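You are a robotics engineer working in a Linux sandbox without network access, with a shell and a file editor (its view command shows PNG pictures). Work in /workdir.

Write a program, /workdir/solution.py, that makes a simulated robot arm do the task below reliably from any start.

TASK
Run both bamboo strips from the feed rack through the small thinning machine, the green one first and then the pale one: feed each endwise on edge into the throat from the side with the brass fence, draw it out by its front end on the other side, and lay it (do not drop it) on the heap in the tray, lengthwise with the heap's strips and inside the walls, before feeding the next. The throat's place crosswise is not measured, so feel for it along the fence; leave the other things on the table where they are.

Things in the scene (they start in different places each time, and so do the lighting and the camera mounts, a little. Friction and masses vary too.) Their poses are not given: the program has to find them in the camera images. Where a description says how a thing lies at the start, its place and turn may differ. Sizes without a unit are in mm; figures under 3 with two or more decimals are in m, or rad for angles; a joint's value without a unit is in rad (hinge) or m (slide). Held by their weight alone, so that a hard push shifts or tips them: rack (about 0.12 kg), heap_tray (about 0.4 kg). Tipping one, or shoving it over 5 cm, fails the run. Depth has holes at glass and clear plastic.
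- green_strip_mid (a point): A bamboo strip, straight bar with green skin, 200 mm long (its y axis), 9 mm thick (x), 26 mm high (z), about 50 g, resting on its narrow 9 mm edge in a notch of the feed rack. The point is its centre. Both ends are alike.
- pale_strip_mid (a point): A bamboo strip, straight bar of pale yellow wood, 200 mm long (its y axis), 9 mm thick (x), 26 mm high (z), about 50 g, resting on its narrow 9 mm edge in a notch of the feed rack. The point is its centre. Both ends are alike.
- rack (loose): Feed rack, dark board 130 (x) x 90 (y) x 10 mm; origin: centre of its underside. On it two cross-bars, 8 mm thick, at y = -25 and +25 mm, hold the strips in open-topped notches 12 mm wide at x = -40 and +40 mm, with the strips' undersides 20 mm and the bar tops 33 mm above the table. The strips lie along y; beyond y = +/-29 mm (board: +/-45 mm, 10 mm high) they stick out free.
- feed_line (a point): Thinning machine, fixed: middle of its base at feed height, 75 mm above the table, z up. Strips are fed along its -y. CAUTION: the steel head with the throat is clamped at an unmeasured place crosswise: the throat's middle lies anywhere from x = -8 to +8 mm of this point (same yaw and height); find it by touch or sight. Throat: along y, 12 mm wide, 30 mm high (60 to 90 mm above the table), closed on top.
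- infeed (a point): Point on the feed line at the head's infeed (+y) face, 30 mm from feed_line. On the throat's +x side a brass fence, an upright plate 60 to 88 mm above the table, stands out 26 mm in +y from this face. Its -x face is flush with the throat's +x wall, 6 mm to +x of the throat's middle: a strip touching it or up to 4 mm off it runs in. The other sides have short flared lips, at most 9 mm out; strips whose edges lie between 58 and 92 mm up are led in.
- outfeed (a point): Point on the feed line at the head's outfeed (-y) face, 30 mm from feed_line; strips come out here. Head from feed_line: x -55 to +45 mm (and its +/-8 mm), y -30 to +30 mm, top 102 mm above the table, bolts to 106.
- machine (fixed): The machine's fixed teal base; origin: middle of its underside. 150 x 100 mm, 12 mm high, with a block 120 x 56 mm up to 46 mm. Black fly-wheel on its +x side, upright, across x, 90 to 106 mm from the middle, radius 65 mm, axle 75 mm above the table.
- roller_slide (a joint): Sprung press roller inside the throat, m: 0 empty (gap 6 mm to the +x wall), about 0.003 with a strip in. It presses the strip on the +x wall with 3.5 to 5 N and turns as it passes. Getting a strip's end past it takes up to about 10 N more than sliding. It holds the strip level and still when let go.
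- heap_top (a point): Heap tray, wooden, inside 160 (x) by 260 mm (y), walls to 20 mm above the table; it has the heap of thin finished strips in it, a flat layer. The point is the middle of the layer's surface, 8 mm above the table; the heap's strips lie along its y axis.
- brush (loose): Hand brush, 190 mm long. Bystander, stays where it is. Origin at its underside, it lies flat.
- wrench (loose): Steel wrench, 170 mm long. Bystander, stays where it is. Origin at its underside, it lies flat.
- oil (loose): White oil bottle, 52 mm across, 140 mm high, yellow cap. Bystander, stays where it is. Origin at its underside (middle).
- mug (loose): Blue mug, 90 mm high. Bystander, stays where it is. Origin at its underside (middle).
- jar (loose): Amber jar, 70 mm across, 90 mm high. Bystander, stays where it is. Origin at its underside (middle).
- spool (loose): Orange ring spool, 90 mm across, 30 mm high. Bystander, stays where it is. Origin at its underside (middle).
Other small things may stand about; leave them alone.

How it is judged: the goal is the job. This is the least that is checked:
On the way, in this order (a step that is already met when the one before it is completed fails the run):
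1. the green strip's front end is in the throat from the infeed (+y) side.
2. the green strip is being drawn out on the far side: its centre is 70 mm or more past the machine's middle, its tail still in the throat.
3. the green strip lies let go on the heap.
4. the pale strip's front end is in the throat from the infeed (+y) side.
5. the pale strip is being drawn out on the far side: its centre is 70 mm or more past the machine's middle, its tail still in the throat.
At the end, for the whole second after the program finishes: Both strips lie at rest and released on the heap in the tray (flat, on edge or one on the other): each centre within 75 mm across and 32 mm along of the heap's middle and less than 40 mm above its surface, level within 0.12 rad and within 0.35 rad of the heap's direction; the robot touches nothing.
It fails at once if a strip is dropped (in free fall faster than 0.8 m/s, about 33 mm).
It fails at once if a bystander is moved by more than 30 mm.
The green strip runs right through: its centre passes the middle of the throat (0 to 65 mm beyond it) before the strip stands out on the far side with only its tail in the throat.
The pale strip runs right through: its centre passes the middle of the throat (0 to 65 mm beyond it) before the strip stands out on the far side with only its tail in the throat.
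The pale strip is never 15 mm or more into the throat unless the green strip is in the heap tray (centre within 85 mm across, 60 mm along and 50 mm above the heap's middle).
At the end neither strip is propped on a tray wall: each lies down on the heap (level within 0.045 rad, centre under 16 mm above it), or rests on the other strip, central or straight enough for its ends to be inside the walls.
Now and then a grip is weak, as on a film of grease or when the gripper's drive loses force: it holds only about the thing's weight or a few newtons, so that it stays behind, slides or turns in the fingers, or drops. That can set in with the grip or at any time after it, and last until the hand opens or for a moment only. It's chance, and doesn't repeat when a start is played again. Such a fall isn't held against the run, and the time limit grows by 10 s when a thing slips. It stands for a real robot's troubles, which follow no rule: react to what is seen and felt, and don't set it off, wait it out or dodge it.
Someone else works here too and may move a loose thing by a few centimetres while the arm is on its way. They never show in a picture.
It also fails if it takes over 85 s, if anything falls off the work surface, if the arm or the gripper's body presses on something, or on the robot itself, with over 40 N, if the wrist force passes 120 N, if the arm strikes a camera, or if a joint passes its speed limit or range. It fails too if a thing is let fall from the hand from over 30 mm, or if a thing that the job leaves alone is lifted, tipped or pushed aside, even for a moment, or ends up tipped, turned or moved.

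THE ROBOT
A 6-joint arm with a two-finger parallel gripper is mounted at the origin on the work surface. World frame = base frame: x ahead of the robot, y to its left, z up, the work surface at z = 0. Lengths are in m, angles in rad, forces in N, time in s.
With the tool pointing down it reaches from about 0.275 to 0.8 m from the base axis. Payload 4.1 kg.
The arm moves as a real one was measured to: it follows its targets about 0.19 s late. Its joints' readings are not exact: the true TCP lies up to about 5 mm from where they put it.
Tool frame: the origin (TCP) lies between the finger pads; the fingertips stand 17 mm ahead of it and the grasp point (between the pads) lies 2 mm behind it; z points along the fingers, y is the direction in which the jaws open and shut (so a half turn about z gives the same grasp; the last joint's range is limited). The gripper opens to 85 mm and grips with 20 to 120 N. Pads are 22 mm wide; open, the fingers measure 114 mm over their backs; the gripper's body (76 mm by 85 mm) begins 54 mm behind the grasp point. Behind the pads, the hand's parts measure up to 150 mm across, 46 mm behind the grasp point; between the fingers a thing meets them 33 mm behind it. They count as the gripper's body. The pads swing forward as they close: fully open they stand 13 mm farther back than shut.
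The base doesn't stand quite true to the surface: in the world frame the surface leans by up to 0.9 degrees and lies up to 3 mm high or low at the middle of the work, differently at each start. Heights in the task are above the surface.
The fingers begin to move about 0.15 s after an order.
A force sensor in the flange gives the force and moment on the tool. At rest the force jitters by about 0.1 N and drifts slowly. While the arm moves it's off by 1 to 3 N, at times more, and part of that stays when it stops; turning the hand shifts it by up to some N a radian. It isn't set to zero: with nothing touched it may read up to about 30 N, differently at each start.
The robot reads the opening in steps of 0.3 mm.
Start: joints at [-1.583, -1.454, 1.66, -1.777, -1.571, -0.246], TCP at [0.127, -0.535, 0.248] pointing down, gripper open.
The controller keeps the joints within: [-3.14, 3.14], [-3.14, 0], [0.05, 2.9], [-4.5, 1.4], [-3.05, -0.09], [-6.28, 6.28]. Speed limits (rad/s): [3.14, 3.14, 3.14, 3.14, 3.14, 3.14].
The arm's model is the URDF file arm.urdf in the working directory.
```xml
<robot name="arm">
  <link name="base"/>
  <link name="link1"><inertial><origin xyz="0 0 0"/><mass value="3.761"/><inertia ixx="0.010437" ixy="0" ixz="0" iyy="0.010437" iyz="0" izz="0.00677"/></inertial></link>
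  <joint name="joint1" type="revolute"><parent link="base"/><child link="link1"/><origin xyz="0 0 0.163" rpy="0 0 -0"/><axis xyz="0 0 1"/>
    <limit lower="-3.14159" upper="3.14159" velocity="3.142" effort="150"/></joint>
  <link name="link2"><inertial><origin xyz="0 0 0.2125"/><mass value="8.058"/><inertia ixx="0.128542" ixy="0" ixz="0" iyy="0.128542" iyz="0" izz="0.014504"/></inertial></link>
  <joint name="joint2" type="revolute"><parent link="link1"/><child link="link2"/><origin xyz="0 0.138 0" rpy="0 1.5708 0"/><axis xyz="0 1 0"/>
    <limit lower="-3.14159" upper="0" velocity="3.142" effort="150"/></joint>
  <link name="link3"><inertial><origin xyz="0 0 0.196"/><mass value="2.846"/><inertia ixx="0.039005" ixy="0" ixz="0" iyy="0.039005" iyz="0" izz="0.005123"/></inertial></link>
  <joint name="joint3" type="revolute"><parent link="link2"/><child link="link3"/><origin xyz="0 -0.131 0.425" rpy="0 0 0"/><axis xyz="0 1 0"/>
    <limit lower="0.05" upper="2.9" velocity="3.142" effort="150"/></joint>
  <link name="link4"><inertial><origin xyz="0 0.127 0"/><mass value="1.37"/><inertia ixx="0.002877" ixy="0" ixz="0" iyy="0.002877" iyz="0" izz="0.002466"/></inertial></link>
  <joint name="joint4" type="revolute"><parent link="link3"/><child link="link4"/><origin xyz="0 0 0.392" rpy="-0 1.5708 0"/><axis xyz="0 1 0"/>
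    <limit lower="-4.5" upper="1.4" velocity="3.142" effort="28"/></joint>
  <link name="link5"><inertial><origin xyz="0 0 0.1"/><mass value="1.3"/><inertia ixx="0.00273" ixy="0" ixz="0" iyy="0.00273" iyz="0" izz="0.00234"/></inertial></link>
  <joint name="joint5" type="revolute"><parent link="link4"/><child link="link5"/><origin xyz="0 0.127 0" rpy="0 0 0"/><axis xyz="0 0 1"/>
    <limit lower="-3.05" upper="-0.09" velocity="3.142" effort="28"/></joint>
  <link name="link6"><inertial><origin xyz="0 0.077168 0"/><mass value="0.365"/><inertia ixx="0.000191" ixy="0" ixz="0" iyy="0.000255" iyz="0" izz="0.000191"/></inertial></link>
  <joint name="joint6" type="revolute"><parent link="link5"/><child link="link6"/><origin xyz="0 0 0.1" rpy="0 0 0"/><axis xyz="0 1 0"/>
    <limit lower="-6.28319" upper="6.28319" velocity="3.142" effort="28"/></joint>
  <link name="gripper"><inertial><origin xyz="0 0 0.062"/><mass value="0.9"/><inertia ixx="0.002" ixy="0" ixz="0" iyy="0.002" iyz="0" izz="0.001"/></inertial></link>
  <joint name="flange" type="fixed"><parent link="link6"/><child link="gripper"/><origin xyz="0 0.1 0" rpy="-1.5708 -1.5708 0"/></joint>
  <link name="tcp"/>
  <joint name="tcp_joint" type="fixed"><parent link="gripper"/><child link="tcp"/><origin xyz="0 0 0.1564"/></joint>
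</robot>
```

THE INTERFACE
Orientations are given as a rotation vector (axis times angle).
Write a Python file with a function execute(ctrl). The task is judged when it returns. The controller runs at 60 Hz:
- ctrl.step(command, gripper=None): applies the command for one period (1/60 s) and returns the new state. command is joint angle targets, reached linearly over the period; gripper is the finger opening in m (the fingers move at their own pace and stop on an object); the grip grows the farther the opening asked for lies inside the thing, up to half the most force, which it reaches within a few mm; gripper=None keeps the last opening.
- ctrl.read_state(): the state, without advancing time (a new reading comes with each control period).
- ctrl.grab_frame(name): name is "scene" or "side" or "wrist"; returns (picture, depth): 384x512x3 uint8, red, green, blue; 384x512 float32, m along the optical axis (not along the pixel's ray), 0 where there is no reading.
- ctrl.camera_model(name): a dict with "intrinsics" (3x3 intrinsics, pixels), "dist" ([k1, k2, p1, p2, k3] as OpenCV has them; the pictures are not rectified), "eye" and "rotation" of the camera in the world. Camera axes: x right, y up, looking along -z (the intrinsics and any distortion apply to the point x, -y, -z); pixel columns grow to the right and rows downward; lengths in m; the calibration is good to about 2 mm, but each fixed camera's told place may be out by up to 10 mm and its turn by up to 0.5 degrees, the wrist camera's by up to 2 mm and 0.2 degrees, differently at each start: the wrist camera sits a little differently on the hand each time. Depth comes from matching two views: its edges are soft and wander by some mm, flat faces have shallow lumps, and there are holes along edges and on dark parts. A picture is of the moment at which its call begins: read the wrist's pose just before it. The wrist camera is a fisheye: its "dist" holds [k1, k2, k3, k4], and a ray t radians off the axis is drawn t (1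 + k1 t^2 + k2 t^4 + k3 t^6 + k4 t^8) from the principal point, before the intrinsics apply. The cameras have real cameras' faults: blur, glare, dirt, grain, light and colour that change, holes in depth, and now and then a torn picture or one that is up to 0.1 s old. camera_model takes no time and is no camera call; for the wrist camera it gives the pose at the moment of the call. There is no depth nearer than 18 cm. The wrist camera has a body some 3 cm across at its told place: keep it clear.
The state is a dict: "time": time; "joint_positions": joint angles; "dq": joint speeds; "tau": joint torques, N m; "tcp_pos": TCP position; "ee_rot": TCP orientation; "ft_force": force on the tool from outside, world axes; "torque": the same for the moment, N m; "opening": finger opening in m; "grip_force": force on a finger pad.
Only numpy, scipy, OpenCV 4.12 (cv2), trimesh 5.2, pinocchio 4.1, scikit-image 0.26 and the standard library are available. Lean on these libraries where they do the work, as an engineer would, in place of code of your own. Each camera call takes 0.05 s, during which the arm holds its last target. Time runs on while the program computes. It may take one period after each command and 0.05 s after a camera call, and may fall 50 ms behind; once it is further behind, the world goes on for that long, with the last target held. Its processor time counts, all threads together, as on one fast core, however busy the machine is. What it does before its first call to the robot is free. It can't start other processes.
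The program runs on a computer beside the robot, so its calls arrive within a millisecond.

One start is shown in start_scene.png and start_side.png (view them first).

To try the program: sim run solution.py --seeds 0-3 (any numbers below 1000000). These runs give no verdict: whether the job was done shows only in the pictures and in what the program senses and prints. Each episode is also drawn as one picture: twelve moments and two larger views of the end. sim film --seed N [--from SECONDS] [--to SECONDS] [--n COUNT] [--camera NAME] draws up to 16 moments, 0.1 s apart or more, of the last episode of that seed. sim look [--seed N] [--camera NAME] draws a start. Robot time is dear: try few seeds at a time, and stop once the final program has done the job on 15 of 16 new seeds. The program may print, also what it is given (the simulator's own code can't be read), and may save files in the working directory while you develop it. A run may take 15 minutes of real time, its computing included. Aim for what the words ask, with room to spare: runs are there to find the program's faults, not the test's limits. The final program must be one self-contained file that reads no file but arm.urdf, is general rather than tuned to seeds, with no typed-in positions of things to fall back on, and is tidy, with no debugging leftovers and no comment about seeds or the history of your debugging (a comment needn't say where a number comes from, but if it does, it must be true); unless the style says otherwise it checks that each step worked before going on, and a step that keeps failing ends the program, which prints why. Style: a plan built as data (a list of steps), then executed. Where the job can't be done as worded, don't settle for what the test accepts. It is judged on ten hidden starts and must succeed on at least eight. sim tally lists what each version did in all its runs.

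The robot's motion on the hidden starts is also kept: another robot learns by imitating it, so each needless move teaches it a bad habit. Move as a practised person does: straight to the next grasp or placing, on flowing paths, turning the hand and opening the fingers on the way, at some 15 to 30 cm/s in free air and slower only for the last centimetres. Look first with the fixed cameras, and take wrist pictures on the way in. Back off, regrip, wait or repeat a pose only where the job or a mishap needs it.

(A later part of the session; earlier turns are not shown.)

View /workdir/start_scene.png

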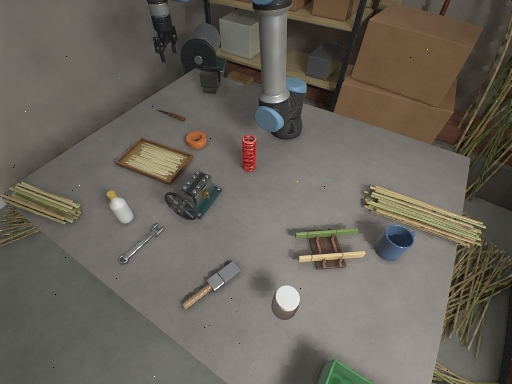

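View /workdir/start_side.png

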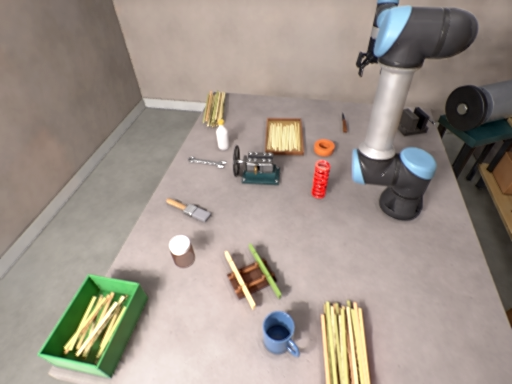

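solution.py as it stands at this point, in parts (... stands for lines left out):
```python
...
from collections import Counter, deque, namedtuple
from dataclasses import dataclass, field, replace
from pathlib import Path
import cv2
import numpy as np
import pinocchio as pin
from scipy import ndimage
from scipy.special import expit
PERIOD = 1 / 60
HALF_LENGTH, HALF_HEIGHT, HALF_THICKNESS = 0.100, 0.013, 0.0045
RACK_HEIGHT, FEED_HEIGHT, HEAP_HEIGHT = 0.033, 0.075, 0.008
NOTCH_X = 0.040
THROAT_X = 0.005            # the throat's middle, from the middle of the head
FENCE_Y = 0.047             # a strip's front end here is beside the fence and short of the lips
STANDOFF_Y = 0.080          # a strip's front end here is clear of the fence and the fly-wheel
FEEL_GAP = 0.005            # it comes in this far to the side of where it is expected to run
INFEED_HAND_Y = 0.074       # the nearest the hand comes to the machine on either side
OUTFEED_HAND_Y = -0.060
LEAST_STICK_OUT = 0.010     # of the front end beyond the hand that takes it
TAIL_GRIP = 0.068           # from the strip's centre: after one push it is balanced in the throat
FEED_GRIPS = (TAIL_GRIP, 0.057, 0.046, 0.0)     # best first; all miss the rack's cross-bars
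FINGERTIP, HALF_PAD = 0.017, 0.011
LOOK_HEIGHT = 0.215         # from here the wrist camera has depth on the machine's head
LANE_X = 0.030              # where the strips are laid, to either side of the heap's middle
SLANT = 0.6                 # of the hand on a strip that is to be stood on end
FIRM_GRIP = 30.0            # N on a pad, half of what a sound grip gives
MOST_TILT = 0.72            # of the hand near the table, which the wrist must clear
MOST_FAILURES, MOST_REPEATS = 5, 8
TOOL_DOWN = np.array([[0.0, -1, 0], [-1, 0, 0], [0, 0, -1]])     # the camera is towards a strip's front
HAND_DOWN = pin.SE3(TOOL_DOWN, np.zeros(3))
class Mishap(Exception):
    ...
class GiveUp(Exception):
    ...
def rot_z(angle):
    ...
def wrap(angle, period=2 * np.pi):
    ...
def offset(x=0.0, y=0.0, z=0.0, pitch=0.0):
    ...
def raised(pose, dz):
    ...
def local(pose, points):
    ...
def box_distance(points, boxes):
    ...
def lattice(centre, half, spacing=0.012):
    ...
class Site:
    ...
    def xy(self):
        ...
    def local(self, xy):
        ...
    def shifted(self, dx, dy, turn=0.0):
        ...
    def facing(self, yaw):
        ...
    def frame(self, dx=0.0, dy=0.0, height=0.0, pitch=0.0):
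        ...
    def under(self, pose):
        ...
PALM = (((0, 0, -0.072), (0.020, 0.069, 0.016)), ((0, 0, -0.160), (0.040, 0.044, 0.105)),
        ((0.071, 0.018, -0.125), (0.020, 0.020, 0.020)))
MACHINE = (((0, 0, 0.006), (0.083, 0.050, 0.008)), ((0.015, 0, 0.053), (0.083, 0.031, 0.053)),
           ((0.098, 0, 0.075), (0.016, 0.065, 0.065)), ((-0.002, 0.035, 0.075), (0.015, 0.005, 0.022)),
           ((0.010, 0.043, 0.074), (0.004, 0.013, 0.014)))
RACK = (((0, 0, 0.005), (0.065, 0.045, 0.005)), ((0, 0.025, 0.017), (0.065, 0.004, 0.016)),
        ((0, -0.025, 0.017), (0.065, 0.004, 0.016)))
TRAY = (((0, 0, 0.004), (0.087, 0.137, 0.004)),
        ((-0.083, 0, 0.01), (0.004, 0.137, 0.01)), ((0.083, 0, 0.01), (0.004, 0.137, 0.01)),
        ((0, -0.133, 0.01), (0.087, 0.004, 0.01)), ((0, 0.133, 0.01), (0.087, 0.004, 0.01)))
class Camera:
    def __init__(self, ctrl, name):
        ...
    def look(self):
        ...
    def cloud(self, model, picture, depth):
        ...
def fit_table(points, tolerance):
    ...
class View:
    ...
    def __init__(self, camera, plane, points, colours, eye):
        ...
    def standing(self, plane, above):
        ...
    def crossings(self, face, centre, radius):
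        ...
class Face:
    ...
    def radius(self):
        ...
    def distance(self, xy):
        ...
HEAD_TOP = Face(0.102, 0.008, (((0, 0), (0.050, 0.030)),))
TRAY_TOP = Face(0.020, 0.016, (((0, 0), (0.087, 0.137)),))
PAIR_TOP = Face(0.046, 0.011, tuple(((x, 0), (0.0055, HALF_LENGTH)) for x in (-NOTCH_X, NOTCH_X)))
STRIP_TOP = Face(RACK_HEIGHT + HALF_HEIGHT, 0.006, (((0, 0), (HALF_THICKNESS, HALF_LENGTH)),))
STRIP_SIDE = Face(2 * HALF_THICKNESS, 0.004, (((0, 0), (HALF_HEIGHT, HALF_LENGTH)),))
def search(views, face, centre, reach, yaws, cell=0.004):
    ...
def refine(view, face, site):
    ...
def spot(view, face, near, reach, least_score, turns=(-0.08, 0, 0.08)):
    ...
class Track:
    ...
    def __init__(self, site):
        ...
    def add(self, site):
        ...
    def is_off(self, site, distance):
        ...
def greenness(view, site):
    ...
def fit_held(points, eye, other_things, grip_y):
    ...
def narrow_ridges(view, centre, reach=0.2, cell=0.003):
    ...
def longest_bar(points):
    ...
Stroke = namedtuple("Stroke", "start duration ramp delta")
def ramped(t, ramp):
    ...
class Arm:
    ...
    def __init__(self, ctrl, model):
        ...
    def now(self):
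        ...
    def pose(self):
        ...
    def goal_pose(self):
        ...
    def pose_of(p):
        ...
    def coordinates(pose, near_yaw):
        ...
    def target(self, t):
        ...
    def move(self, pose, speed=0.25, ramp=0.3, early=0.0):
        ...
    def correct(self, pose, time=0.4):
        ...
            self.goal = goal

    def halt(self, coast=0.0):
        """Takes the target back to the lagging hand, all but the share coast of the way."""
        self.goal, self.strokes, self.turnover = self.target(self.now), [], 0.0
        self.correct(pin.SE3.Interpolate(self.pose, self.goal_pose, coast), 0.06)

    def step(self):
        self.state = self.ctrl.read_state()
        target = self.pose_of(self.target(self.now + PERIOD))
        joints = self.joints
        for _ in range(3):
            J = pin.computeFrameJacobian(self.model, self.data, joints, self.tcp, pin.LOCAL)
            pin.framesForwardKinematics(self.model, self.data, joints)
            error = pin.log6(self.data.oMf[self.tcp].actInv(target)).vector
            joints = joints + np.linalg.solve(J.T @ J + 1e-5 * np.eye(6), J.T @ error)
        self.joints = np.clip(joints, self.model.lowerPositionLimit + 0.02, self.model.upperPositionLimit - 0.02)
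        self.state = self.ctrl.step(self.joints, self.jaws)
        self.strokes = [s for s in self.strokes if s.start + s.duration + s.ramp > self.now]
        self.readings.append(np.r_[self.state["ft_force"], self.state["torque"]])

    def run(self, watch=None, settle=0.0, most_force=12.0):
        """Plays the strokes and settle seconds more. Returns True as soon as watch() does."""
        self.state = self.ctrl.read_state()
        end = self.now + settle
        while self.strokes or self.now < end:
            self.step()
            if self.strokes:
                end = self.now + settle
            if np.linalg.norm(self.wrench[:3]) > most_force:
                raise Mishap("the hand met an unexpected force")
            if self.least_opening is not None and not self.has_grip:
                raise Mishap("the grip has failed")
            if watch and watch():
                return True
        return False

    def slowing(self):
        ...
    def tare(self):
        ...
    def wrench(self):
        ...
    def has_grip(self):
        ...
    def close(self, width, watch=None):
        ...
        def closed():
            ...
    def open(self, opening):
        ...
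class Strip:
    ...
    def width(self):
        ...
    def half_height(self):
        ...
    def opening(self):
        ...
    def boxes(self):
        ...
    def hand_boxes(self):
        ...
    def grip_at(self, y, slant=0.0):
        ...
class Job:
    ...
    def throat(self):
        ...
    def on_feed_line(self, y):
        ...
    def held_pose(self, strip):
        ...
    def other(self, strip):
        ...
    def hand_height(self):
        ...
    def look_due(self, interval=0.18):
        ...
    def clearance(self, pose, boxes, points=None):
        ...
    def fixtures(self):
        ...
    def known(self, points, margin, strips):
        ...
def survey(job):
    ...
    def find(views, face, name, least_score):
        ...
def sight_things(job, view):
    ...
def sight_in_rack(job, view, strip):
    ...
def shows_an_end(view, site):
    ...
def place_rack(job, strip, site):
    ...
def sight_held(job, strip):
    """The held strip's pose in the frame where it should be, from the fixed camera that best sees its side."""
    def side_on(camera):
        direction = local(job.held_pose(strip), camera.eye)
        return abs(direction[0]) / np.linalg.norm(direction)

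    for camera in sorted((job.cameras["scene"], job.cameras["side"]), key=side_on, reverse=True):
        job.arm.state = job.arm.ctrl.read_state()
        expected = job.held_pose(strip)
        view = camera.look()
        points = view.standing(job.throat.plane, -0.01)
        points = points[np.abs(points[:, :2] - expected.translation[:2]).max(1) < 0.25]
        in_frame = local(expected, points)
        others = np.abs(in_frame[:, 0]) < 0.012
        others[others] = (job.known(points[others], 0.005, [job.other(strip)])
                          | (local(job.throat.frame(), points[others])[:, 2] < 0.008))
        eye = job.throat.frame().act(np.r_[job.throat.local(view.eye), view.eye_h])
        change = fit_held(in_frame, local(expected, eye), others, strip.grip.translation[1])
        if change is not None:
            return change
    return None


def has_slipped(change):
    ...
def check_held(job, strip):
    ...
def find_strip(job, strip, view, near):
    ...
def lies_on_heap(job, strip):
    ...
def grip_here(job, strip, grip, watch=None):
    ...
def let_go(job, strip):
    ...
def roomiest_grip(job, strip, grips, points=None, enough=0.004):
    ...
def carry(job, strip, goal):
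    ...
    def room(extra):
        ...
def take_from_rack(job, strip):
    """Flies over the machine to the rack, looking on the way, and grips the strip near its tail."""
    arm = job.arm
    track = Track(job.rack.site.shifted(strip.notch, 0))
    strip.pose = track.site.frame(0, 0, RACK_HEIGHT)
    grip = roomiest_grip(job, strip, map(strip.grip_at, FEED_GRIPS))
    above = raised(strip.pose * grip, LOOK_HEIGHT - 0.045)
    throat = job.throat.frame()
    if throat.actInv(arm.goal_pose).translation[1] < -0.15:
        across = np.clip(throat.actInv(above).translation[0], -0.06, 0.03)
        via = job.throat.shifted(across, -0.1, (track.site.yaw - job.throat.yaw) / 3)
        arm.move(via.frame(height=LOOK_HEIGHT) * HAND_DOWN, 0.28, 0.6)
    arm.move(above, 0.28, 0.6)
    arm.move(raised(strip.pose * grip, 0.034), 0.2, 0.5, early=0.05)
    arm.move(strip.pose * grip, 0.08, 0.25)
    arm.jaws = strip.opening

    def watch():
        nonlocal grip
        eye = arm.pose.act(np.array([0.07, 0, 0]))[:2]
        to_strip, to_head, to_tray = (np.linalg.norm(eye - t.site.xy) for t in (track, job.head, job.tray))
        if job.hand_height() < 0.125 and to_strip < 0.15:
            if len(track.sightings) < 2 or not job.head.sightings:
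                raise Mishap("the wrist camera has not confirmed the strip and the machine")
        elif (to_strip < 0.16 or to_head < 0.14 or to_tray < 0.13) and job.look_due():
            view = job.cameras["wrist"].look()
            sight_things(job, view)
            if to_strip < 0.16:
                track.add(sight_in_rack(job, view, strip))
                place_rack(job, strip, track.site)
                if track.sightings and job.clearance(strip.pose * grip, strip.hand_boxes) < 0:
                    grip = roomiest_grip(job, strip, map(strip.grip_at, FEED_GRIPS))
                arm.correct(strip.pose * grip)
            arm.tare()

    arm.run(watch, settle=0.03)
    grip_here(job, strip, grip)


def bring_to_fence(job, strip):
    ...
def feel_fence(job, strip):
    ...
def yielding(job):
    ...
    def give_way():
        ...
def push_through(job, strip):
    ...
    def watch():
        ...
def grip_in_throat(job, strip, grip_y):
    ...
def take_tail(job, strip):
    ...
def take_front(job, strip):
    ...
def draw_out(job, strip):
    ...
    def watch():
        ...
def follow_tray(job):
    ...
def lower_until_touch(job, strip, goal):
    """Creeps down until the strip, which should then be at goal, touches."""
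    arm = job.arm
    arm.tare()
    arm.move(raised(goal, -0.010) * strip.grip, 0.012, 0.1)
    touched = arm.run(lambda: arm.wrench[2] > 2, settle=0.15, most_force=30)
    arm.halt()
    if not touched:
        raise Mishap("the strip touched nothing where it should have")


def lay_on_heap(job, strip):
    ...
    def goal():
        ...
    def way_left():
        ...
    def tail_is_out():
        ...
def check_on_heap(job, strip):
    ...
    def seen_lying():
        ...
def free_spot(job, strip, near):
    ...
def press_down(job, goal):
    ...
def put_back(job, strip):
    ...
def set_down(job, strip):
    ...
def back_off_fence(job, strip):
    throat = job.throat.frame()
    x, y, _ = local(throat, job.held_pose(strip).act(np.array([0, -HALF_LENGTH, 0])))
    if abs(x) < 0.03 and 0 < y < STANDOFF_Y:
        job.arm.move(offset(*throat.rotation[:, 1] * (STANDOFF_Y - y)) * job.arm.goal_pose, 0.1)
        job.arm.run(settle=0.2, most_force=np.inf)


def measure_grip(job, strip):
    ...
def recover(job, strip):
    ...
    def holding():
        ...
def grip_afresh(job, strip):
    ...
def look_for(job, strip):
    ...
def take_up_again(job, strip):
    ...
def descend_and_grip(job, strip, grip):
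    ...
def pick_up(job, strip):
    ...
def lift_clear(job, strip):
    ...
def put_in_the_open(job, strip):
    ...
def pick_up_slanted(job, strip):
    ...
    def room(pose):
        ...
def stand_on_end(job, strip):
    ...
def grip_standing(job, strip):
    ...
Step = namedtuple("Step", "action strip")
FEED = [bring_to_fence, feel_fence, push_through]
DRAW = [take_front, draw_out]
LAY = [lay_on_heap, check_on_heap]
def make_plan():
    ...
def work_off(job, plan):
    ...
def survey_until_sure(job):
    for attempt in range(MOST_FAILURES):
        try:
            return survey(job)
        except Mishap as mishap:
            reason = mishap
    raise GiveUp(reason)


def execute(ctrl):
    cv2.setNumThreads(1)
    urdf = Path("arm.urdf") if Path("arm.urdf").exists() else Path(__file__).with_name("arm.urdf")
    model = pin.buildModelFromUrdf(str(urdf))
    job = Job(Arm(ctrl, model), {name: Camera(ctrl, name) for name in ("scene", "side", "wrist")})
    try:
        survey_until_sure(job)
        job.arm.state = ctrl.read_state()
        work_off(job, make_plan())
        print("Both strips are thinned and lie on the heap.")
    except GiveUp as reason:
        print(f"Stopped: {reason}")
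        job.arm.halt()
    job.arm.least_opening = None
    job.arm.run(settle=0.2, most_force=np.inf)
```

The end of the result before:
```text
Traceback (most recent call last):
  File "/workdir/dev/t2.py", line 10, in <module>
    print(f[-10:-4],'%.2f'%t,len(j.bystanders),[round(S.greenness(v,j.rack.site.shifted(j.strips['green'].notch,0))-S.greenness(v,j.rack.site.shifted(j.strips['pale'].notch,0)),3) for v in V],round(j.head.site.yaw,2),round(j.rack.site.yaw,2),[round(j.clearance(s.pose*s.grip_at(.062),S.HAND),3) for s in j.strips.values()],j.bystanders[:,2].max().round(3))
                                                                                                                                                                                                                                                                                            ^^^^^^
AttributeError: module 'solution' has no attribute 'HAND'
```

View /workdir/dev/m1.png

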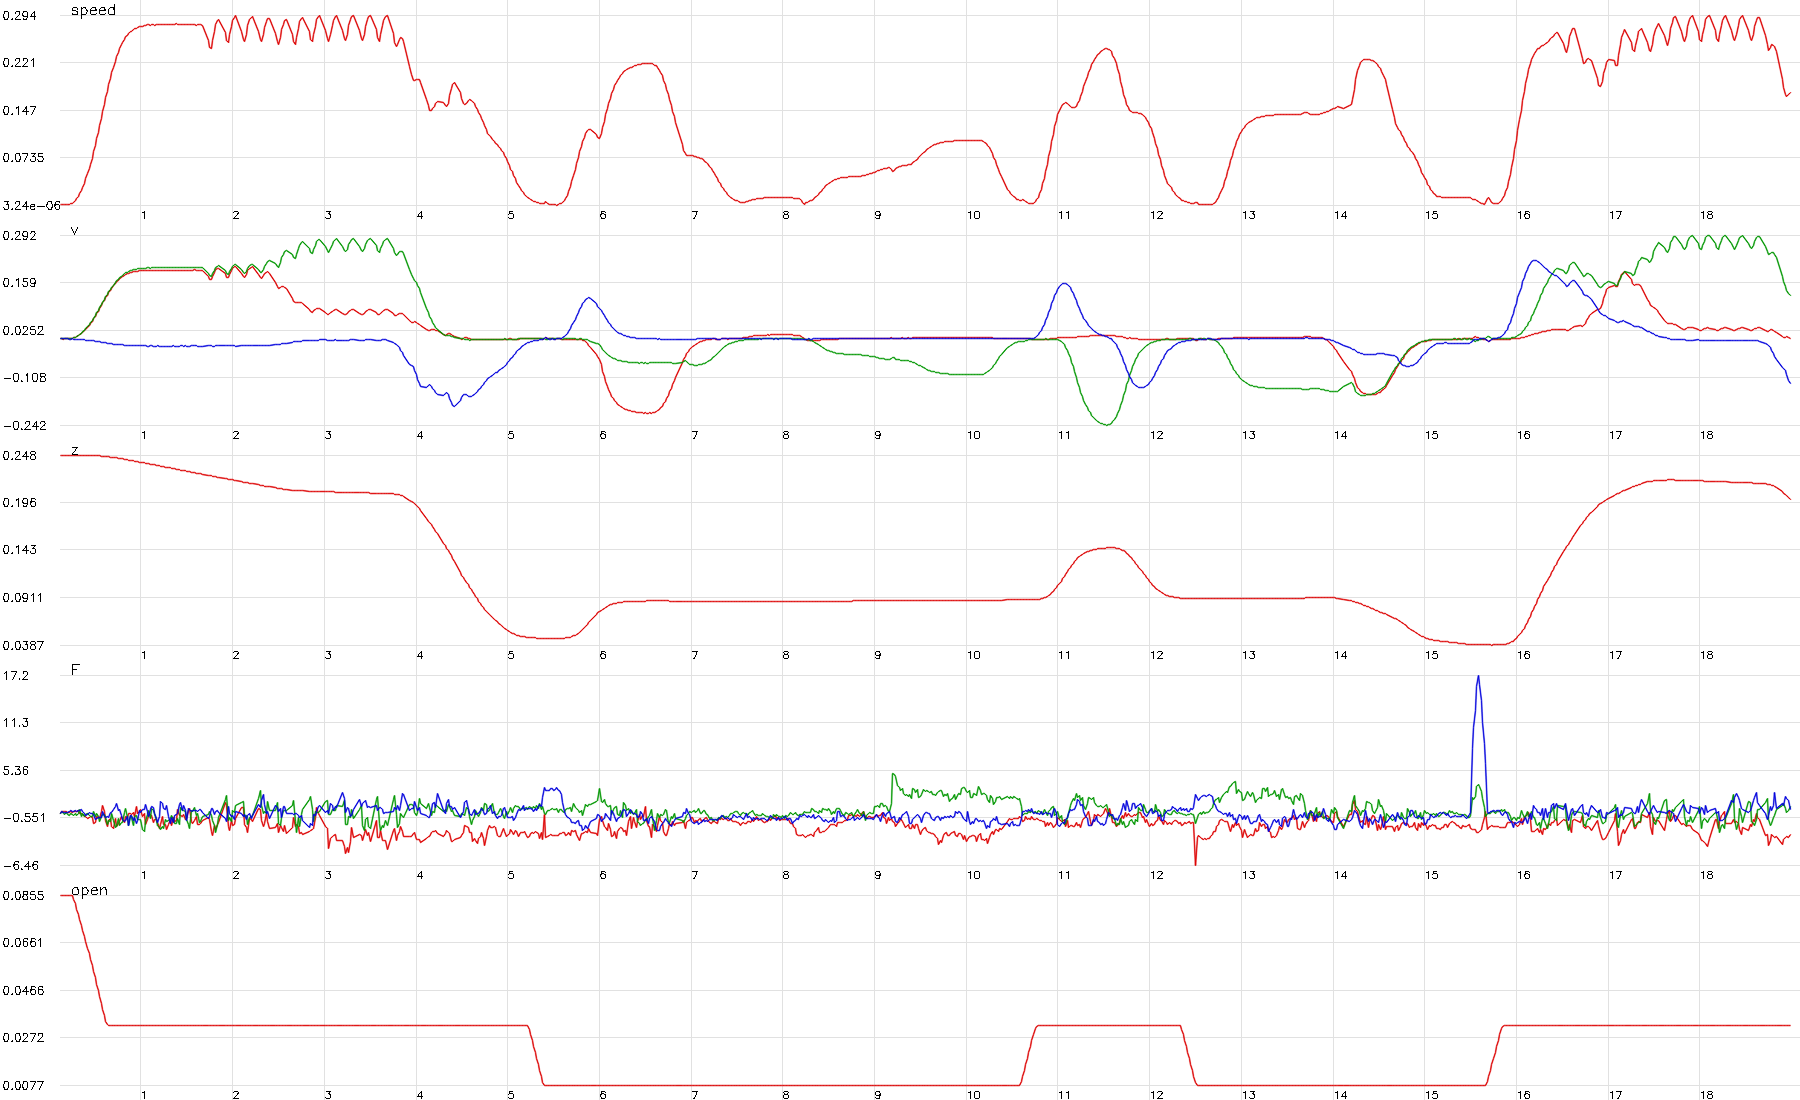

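```bash
cd /workdir; python - <<'E'
s=open('solution.py').read()
def rep(a,b):
    global s
    assert s.count(a)==1,a
    s=s.replace(a,b)
rep("""    throat = job.throat.frame()
    if throat.actInv(arm.goal_pose).translation[1] < -0.15:
        across = np.clip(throat.actInv(above).translation[0], -0.06, 0.03)
        via = job.throat.shifted(across, -0.1, (track.site.yaw - job.throat.yaw) / 3)""","""    if not job.head.sightings:
        across = np.clip(local(job.throat.frame(), above.translation)[0], -0.06, 0.0)
        via = job.throat.shifted(across, -0.04, (track.site.yaw - job.throat.yaw) / 2)""")
rep("""        to_strip, to_head, to_tray = (np.linalg.norm(eye - t.site.xy) for t in (track, job.head, job.tray))
""","""        to_strip, to_head, to_tray = (np.linalg.norm(eye - t.site.xy) for t in (track, job.head, job.tray))
        wanted = (to_strip < 0.16 or to_head < 0.15 and len(job.head.sightings) < 5
                  or to_tray < 0.12 and len(job.tray.sightings) < 3)
""")
rep("elif (to_strip < 0.16 or to_head < 0.14 or to_tray < 0.13) and job.look_due():","elif wanted and job.look_due():")
rep("""        job.arm.state = job.arm.ctrl.read_state()
        expected""","""        if side_on(camera) < 0.2:
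            break
        job.arm.refresh()
        expected""")
rep("""    def step(self):
        self.state = self.ctrl.read_state()
""","""    def refresh(self):
        self.state = self.ctrl.read_state()

    def step(self):
        self.refresh()
""")
rep("""        self.state = self.ctrl.read_state()
        end =""","""        self.refresh()
        end =""")
rep("job.arm.state = ctrl.read_state()","job.arm.refresh()")
rep("for attempt in range(MOST","for _ in range(MOST")
rep("arm.move(raised(goal, -0.010) * strip.grip, 0.012, 0.1)","arm.move(raised(goal, -0.010) * strip.grip, 0.011, 0.1)")
open('solution.py','w').write(s)
E
wc solution.py; awk 'length>120{print FILENAME": "FNR": "length}' solution.py; sed -n '/^# -* what is known/,$p' solution.py | head -420
```

```text
 1408  7339 62515 solution.py
solution.py: 313: 122
solution.py: 777: 125
# ---------------------------------------------------------------- what is known of the scene

@dataclass
class Strip:
    name: str
    notch: float                # its notch's x on the rack
    pose: pin.SE3               # where it was last at rest
    flat: bool = False
    grip: pin.SE3 = None        # the hand in its frame, while it is held
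    in_throat: bool = False
    thinned: bool = False
    in_rack: bool = True
    lifted: bool = False        # clear of where it lay when it was gripped
    slipped: bool = False       # since it was last gripped after a look

    @property
    def width(self):
        return 2 * (HALF_HEIGHT if self.flat else HALF_THICKNESS)

    @property
    def half_height(self):
        return HALF_THICKNESS if self.flat else HALF_HEIGHT

    @property
    def opening(self):
        return self.width + 0.023

    @property
    def boxes(self):
        return (((0, 0, 0), (self.width / 2, HALF_LENGTH, self.half_height)),)

    @property
    def hand_boxes(self):
        """The hand, opened for this strip. Its fingers widen towards the palm."""
        half = self.opening / 2
        return PALM + (((0, 0, 0), (HALF_PAD + 0.002, half + 0.012, FINGERTIP)),
                       ((0, 0, -0.028), (0.020, half + 0.032, 0.011)),
                       ((0, 0, -0.048), (0.020, half + 0.042, 0.009)))

    def grip_at(self, y, slant=0.0):
        """The hand from above, leaning towards the tail, its fingertips just short of the strip's underside."""
        spare = 0.002 if self.flat else 0.004
        z = FINGERTIP * np.cos(slant) + HALF_PAD * np.sin(slant) + spare - self.half_height
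        return offset(0, y, z, -slant) * HAND_DOWN


@dataclass
class Job:
    arm: Arm
    cameras: dict
    head: Track = None
    rack: Track = None
    tray: Track = None
    strips: dict = field(default_factory=dict)
    fixed_heads: dict = field(default_factory=dict)     # where each fixed camera, uncorrected, sees the head
    bystanders: np.ndarray = None                       # points on them
    clutter: np.ndarray = None                          # points near a strip that was searched for
    feed_x: float = 0.0                                 # where a strip runs, from the throat as seen
    feed_drift: float = 0.0                             # the change of that per metre along y
    last_look: float = -1.0

    @property
    def throat(self):
        return self.head.site.shifted(THROAT_X, 0)

    def on_feed_line(self, y):
        return self.throat.frame(self.feed_x, y, FEED_HEIGHT)

    def held_pose(self, strip):
        return self.arm.pose * strip.grip.inverse()

    def other(self, strip):
        return next(s for s in self.strips.values() if s is not strip)

    def hand_height(self):
        return self.throat.frame().actInv(self.arm.pose).translation[2]

    def look_due(self, interval=0.18):
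        due = self.arm.now > self.last_look + interval
        if due:
            self.last_look = self.arm.now
        return due

    def clearance(self, pose, boxes, points=None):
        points = self.bystanders if points is None else points
        points = points[np.abs(points[:, :2] - pose.translation[:2]).max(1) < 0.25]
        return box_distance(local(pose, points), boxes).min(initial=1.0)

    def fixtures(self):
        return [(self.throat.frame(), MACHINE), (self.rack.site.frame(), RACK), (self.tray.site.frame(), TRAY)]

    def known(self, points, margin, strips):
        """Which points belong to the machine, the rack, the tray or the given strips."""
        things = self.fixtures() + [(s.pose, s.boxes) for s in strips]
        return np.any([box_distance(local(pose, points), boxes) < margin for pose, boxes in things], axis=0)


def survey(job):
    """Finds the machine, the rack, the tray and the bystanders with the fixed cameras."""
    scene, side = job.cameras["scene"], job.cameras["side"]
    views = [scene.look(), side.look()]
    middle, reach, yaws = np.array([0.5, 0.0]), 0.45, np.radians(np.arange(-90, 90, 5))

    def find(views, face, name, least_score):
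        site, score = search(views, face, middle, reach, yaws, 0.005)
        if score < least_score:
            raise Mishap(f"the {name} is not in the pictures")
        return refine(views[0], face, site)

    head = find(views[:1], HEAD_TOP, "machine", 0.4)
    side_head = spot(views[1], HEAD_TOP, head, 0.04, 0.3) or head
    job.fixed_heads = {"scene": head.xy - scene.correction, "side": side_head.xy - side.correction}
    views[1].xy += head.xy - side_head.xy
    views[1].eye += head.xy - side_head.xy
    wheel = head.local(views[0].xy[views[0].h > 0.115])
    wheel = wheel[(np.abs(np.abs(wheel[:, 0]) - 0.103) < 0.025) & (np.abs(wheel[:, 1]) < 0.06)]
    if np.sum(wheel[:, 0]) < 0:
        head = head.shifted(0, 0, np.pi)
    rack = find(views, PAIR_TOP, "rack", 0.2).facing(head.yaw)
    tray = find(views, TRAY_TOP, "tray", 0.3).facing(head.yaw)
    job.head, job.rack, job.tray = Track(head), Track(rack), Track(tray)

    notches = sorted((-NOTCH_X, NOTCH_X), key=lambda x: -sum(greenness(v, rack.shifted(x, 0)) for v in views))
    job.strips = {name: Strip(name, x, rack.frame(x, 0, RACK_HEIGHT)) for name, x in zip(("green", "pale"), notches)}

    points = np.vstack([v.standing(head.plane, 0.007) for v in views])
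    cells = np.floor(points / 0.008).astype(int) @ [1000000, 1000, 1]
    _, first, count = np.unique(cells, return_index=True, return_counts=True)
    points = points[first[count >= 3]]      # stray points at depth edges come singly
    job.bystanders = points[~job.known(points, 0.018, job.strips.values()) & (points[:, 2] < 0.25)]


def sight_things(job, view):
    """Updates the machine and the tray from a wrist picture."""
    if np.linalg.norm(view.eye - job.head.site.xy) < 0.2 and view.eye_h > 0.28:
        job.head.add(spot(view, HEAD_TOP, job.head.site, 0.036, 0.8))
        job.bystanders[:, :2] += job.head.site.xy - job.fixed_heads["scene"] - job.cameras["scene"].correction
        for name, xy in job.fixed_heads.items():
            job.cameras[name].correction = job.head.site.xy - xy
        if not job.tray.sightings:
            job.tray.site = replace(job.tray.site, plane=job.head.site.plane)
    if np.linalg.norm(view.eye - job.tray.site.xy) < 0.2:
        job.tray.add(spot(view, TRAY_TOP, job.tray.site, 0.06, 0.7))


def sight_in_rack(job, view, strip):
    """A strip's site in the rack from a wrist picture, or None. While both lie there the pair is
    matched first, so that a moved rack cannot swap them."""
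    turns = np.radians(np.arange(-12, 13, 4))
    if job.other(strip).in_rack:
        rack = spot(view, PAIR_TOP, job.rack.site, 0.07, 0.4, turns)
        site = rack and spot(view, STRIP_TOP, rack.shifted(strip.notch, 0), 0.008, 0.35, (0,))
    else:
        site = spot(view, STRIP_TOP, job.rack.site.shifted(strip.notch, 0), 0.07, 0.4, turns)
    return site if site and shows_an_end(view, site) else None


def shows_an_end(view, site):
    xy, on = view.crossings(STRIP_TOP, site.xy, 0.17)
    x, y = site.local(xy).T
    for end in (-HALF_LENGTH, HALF_LENGTH):
        there = (np.abs(x) < 0.006) & (np.abs(y - end) < 0.009)
        if np.sum(there & on) >= 4 and np.sum(there & ~on & (np.abs(y) > HALF_LENGTH)) >= 3:
            return True
    return False


def place_rack(job, strip, site):
    """Moves the rack, and the strips in it, to agree with one strip's site."""
    job.rack = Track(site.shifted(-strip.notch, 0))
    for racked in job.strips.values():
        if racked.in_rack:
            racked.pose = job.rack.site.frame(racked.notch, 0, RACK_HEIGHT)


def sight_held(job, strip):
    """The held strip's pose in the frame where it should be, from the fixed camera that best sees its side."""
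    def side_on(camera):
        direction = local(job.held_pose(strip), camera.eye)
        return abs(direction[0]) / np.linalg.norm(direction)

    for camera in sorted((job.cameras["scene"], job.cameras["side"]), key=side_on, reverse=True):
        if side_on(camera) < 0.2:
            break
        job.arm.refresh()
        expected = job.held_pose(strip)
        view = camera.look()
        points = view.standing(job.throat.plane, -0.01)
        points = points[np.abs(points[:, :2] - expected.translation[:2]).max(1) < 0.25]
        in_frame = local(expected, points)
        others = np.abs(in_frame[:, 0]) < 0.012
        others[others] = (job.known(points[others], 0.005, [job.other(strip)])
                          | (local(job.throat.frame(), points[others])[:, 2] < 0.008))
        eye = job.throat.frame().act(np.r_[job.throat.local(view.eye), view.eye_h])
        change = fit_held(in_frame, local(expected, eye), others, strip.grip.translation[1])
        if change is not None:
            return change
    return None


def has_slipped(change):
    """A strip that slides is mostly left behind, so the limit is closer that way."""
    return change is not None and (abs(change.rotation[2, 1]) > 0.09 or not -0.024 < change.translation[1] < 0.012)


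def check_held(job, strip):
    """Raises Mishap if two pictures in a row show that the strip has turned or slid in the fingers."""
    if has_slipped(sight_held(job, strip)):
        job.arm.step()
        if has_slipped(sight_held(job, strip)):
            raise Mishap("the strip has slipped in the fingers")


def find_strip(job, strip, view, near):
    """Finds a strip that may lie anyhow close to near. Returns whether it was found."""
    ridges = narrow_ridges(view, near)
    points = np.c_[ridges[:, :2], ridges[:, 2] + ridges[:, :2] @ view.plane[:2] + view.plane[2]]
    free = ~job.known(points, 0.005, [job.other(strip)])
    nearby = job.bystanders[np.abs(job.bystanders[:, :2] - near).max(1) < 0.22]
    for point in nearby[:: max(1, len(nearby) // 300)]:
        free &= np.abs(points - point).max(1) > 0.015
    bar = longest_bar(ridges[free])
    if bar is None:
        return False
    middle, direction = bar
    slope = direction[:2] * direction[2] / (direction[:2] @ direction[:2])
    length = HALF_LENGTH * np.hypot(*direction[:2])
    matches = []
    for top in (STRIP_TOP, STRIP_SIDE):
        face = Face(middle[2] - 0.001, top.tolerance, (((0, 0), (top.rectangles[0][1][0], length)),), tuple(slope))
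        yaws = np.arctan2(-direction[0], direction[1]) + np.array([-0.06, -0.03, 0, 0.03, 0.06])
        site, score = search([view], face, middle[:2], 0.07, yaws, 0.003)
        matches.append((score, top is STRIP_SIDE, site, face))
    score, flat, site, face = max(matches, key=lambda match: match[0])
    if score < 0.3:
        return False
    face = replace(face, height=face.height + (site.xy - middle[:2]) @ slope)
    site = refine(view, face, site).facing(job.throat.yaw)
    on = (face.distance(site.local(view.xy)) < -0.001) & (np.abs(view.h - face.height - (view.xy - site.xy) @ slope) < 0.004)
    if on.sum() < 20:
        return False
    rise, height = np.polyfit(site.local(view.xy[on])[:, 1], view.h[on], 1)
    strip.flat = flat
    strip.pose = site.frame(0, 0, height, np.arctan(rise)) * offset(z=-strip.half_height)
    points = view.standing(view.plane, 0.005)[::2]
    beside = np.abs(local(strip.pose, points))
    points = points[(beside[:, 0] > strip.width / 2 + 0.006) | (beside[:, 1] > HALF_LENGTH + 0.006)]
    modelled = [local(pose.inverse(), lattice(*box)) for pose, boxes in job.fixtures() for box in boxes]
    job.clutter = np.vstack([points, job.bystanders, *modelled])
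    return True


def lies_on_heap(job, strip):
    """Lengthwise, and with both ends down on the heap, so on no wall."""
    pose = job.tray.site.frame(0, 0, HEAP_HEIGHT).actInv(strip.pose)
    x, y, z = pose.translation
    highest_end = z - strip.half_height + HALF_LENGTH * abs(pose.rotation[2, 1])
    return abs(x) < 0.071 and abs(y) < 0.034 and abs(pose.rotation[0, 1]) < 0.25 and highest_end < 0.005


# ---------------------------------------------------------------- steps

def grip_here(job, strip, grip, watch=None):
    job.arm.close(strip.width, watch)
    strip.grip, strip.lifted, strip.slipped = grip, strip.in_throat, False


def let_go(job, strip):
    strip.pose = job.held_pose(strip)
    job.arm.open(strip.opening)
    strip.grip = None


def roomiest_grip(job, strip, grips, points=None, enough=0.004):
    """The first of the grips that leaves the hand enough room, else the one that leaves the most."""
    return max(grips, key=lambda grip: min(job.clearance(strip.pose * grip, strip.hand_boxes, points), enough))


def carry(job, strip, goal):
    """Moves the held strip to goal, no higher than it takes to clear the bystanders."""
    arm = job.arm
    start = arm.goal_pose * strip.grip.inverse()

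    def room(extra):
        poses = [raised(pin.SE3.Interpolate(start, goal, share), extra) for share in np.linspace(0.15, 0.85, 5)]
        return min(0.008, *(min(job.clearance(p, strip.boxes), job.clearance(p * strip.grip, strip.hand_boxes))
                            for p in poses))

    extra = 0.0 if room(0.0) >= 0.008 else max((0.0, 0.04, 0.08, 0.12), key=room)
    if extra:
        arm.move(raised(start, extra) * strip.grip, 0.2)
        arm.move(raised(goal, extra) * strip.grip, 0.22, 0.4)
    arm.move(goal * strip.grip, 0.22, 0.4)


def take_from_rack(job, strip):
    """Flies over the machine to the rack, looking on the way, and grips the strip near its tail."""
    arm = job.arm
    track = Track(job.rack.site.shifted(strip.notch, 0))
    strip.pose = track.site.frame(0, 0, RACK_HEIGHT)
    grip = roomiest_grip(job, strip, map(strip.grip_at, FEED_GRIPS))
    above = raised(strip.pose * grip, LOOK_HEIGHT - 0.045)
    if not job.head.sightings:
        across = np.clip(local(job.throat.frame(), above.translation)[0], -0.06, 0.0)
        via = job.throat.shifted(across, -0.04, (track.site.yaw - job.throat.yaw) / 2)
        arm.move(via.frame(height=LOOK_HEIGHT) * HAND_DOWN, 0.28, 0.6)
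    arm.move(above, 0.28, 0.6)
    arm.move(raised(strip.pose * grip, 0.034), 0.2, 0.5, early=0.05)
    arm.move(strip.pose * grip, 0.08, 0.25)
    arm.jaws = strip.opening

    def watch():
        nonlocal grip
        eye = arm.pose.act(np.array([0.07, 0, 0]))[:2]
        to_strip, to_head, to_tray = (np.linalg.norm(eye - t.site.xy) for t in (track, job.head, job.tray))
        wanted = (to_strip < 0.16 or to_head < 0.15 and len(job.head.sightings) < 5
                  or to_tray < 0.12 and len(job.tray.sightings) < 3)
        if job.hand_height() < 0.125 and to_strip < 0.15:
            if len(track.sightings) < 2 or not job.head.sightings:
                raise Mishap("the wrist camera has not confirmed the strip and the machine")
        elif wanted and job.look_due():
            view = job.cameras["wrist"].look()
            sight_things(job, view)
            if to_strip < 0.16:
                track.add(sight_in_rack(job, view, strip))
                place_rack(job, strip, track.site)
                if track.sightings and job.clearance(strip.pose * grip, strip.hand_boxes) < 0:
                    grip = roomiest_grip(job, strip, map(strip.grip_at, FEED_GRIPS))
                arm.correct(strip.pose * grip)
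            arm.tare()

    arm.run(watch, settle=0.03)
    grip_here(job, strip, grip)


def bring_to_fence(job, strip):
    """Lifts the strip and carries it until its front end is beside the fence, a little off it."""
    arm, throat = job.arm, job.throat
    site, low = throat.under(strip.pose), job.hand_height()
    height = max(FEED_HEIGHT, local(throat.frame(), strip.pose.translation)[2] + 0.035)
    across, ahead = throat.local(site.shifted(0, -HALF_LENGTH).xy)
    short = STANDOFF_Y - ahead if abs(across) < 0.14 or ahead < 0.03 else 0.0
    back = np.clip(short, 0, 0.05)
    beside = job.on_feed_line(STANDOFF_Y + HALF_LENGTH) * offset(x=-FEEL_GAP)
    arm.move(site.frame(0, back, height) * strip.grip, 0.15)
    if short - back > 0.01:     # the way leads over the machine
        arm.move(site.frame(0, back, 0.17) * strip.grip, 0.2)
        carry(job, strip, raised(beside, 0.17 - FEED_HEIGHT))
    carry(job, strip, beside)
    arm.move(beside * offset(y=FENCE_Y - STANDOFF_Y) * strip.grip, 0.07)

    arm.run(lambda: job.hand_height() > low + 0.018, most_force=20)
    check_held(job, strip)
    arm.run(lambda: job.hand_height() > low + 0.033)
    strip.in_rack, strip.lifted = False, True
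    arm.tare()
    arm.run(lambda: np.linalg.norm(job.held_pose(strip).translation - beside.translation) < 0.012)
    check_held(job, strip)
    arm.run(settle=0.12, most_force=8)


def feel_fence(job, strip):
    """Moves the strip sideways until its front end touches the fence."""
    arm = job.arm
    arm.tare()
    arm.move(job.on_feed_line(FENCE_Y + HALF_LENGTH) * offset(x=0.008) * strip.grip, 0.012, 0.1)
    lever = HALF_LENGTH + strip.grip.translation[1]
    touched = arm.run(lambda: arm.wrench[5] < -0.55 * lever, most_force=8)
    x = job.throat.frame().actInv(job.held_pose(strip)).translation[0]
    arm.halt()
    if not touched:
        raise Mishap("the strip did not meet the fence")
    job.feed_x = x - 0.001


def yielding(job):
    """A watch that lets the hand give way to the throat, across the feed line and upright."""
    arm, axes = job.arm, job.throat.frame().rotation
    flange_to_strip = 0.26

    def give_way():
        force, moment = arm.wrench[:3] @ axes, arm.wrench[3:] @ axes
        across = -moment[1] / flange_to_strip      # far less noisy than the force itself
        upright = force[2] - np.clip(force[2], -2, 2)
        arm.goal[:3] += axes @ np.clip(np.array([0.0005 * across, 0, 0.0003 * upright]), -0.008, 0.008) * PERIOD

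    return give_way


def push_through(job, strip):
    """Pushes the strip into the throat as far as the hand can go, and lets go of it."""
    arm, throat = job.arm, job.throat.frame()
    grip_y = strip.grip.translation[1]
    start = throat.actInv(job.held_pose(strip)).translation[1]
    stops = ((0.020 + HALF_LENGTH, 0.045), (-0.010 + HALF_LENGTH, 0.06), (INFEED_HAND_Y - grip_y, 0.1))
    for y, speed in stops:
        if y < start:
            arm.move(job.on_feed_line(y) * strip.grip, speed, 0.25)
    give_way = yielding(job)

    def watch():
        front = throat.actInv(job.held_pose(strip)).translation[1] - HALF_LENGTH
        strip.in_throat |= front < 0.02
        if front > 0.025 and arm.wrench[:3] @ throat.rotation[:, 1] > 10:
            raise Mishap("the strip's end has caught at the throat's mouth")
        give_way()

    arm.run(watch, settle=0.05, most_force=45)
    check_held(job, strip)
    x, y, _ = throat.actInv(arm.goal_pose * strip.grip.inverse()).translation
    if start - y > 0.1:
        job.feed_drift = np.clip((x - job.feed_x) / (y - start), -0.02, 0.02)
    job.feed_x = x
    let_go(job, strip)
    if y - HALF_LENGTH > OUTFEED_HAND_Y - LEAST_STICK_OUT:
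        return [look_for, take_tail, push_through]
    if y > 0.018:       # tail-heavy, so it may have sagged
        return [look_for]
```

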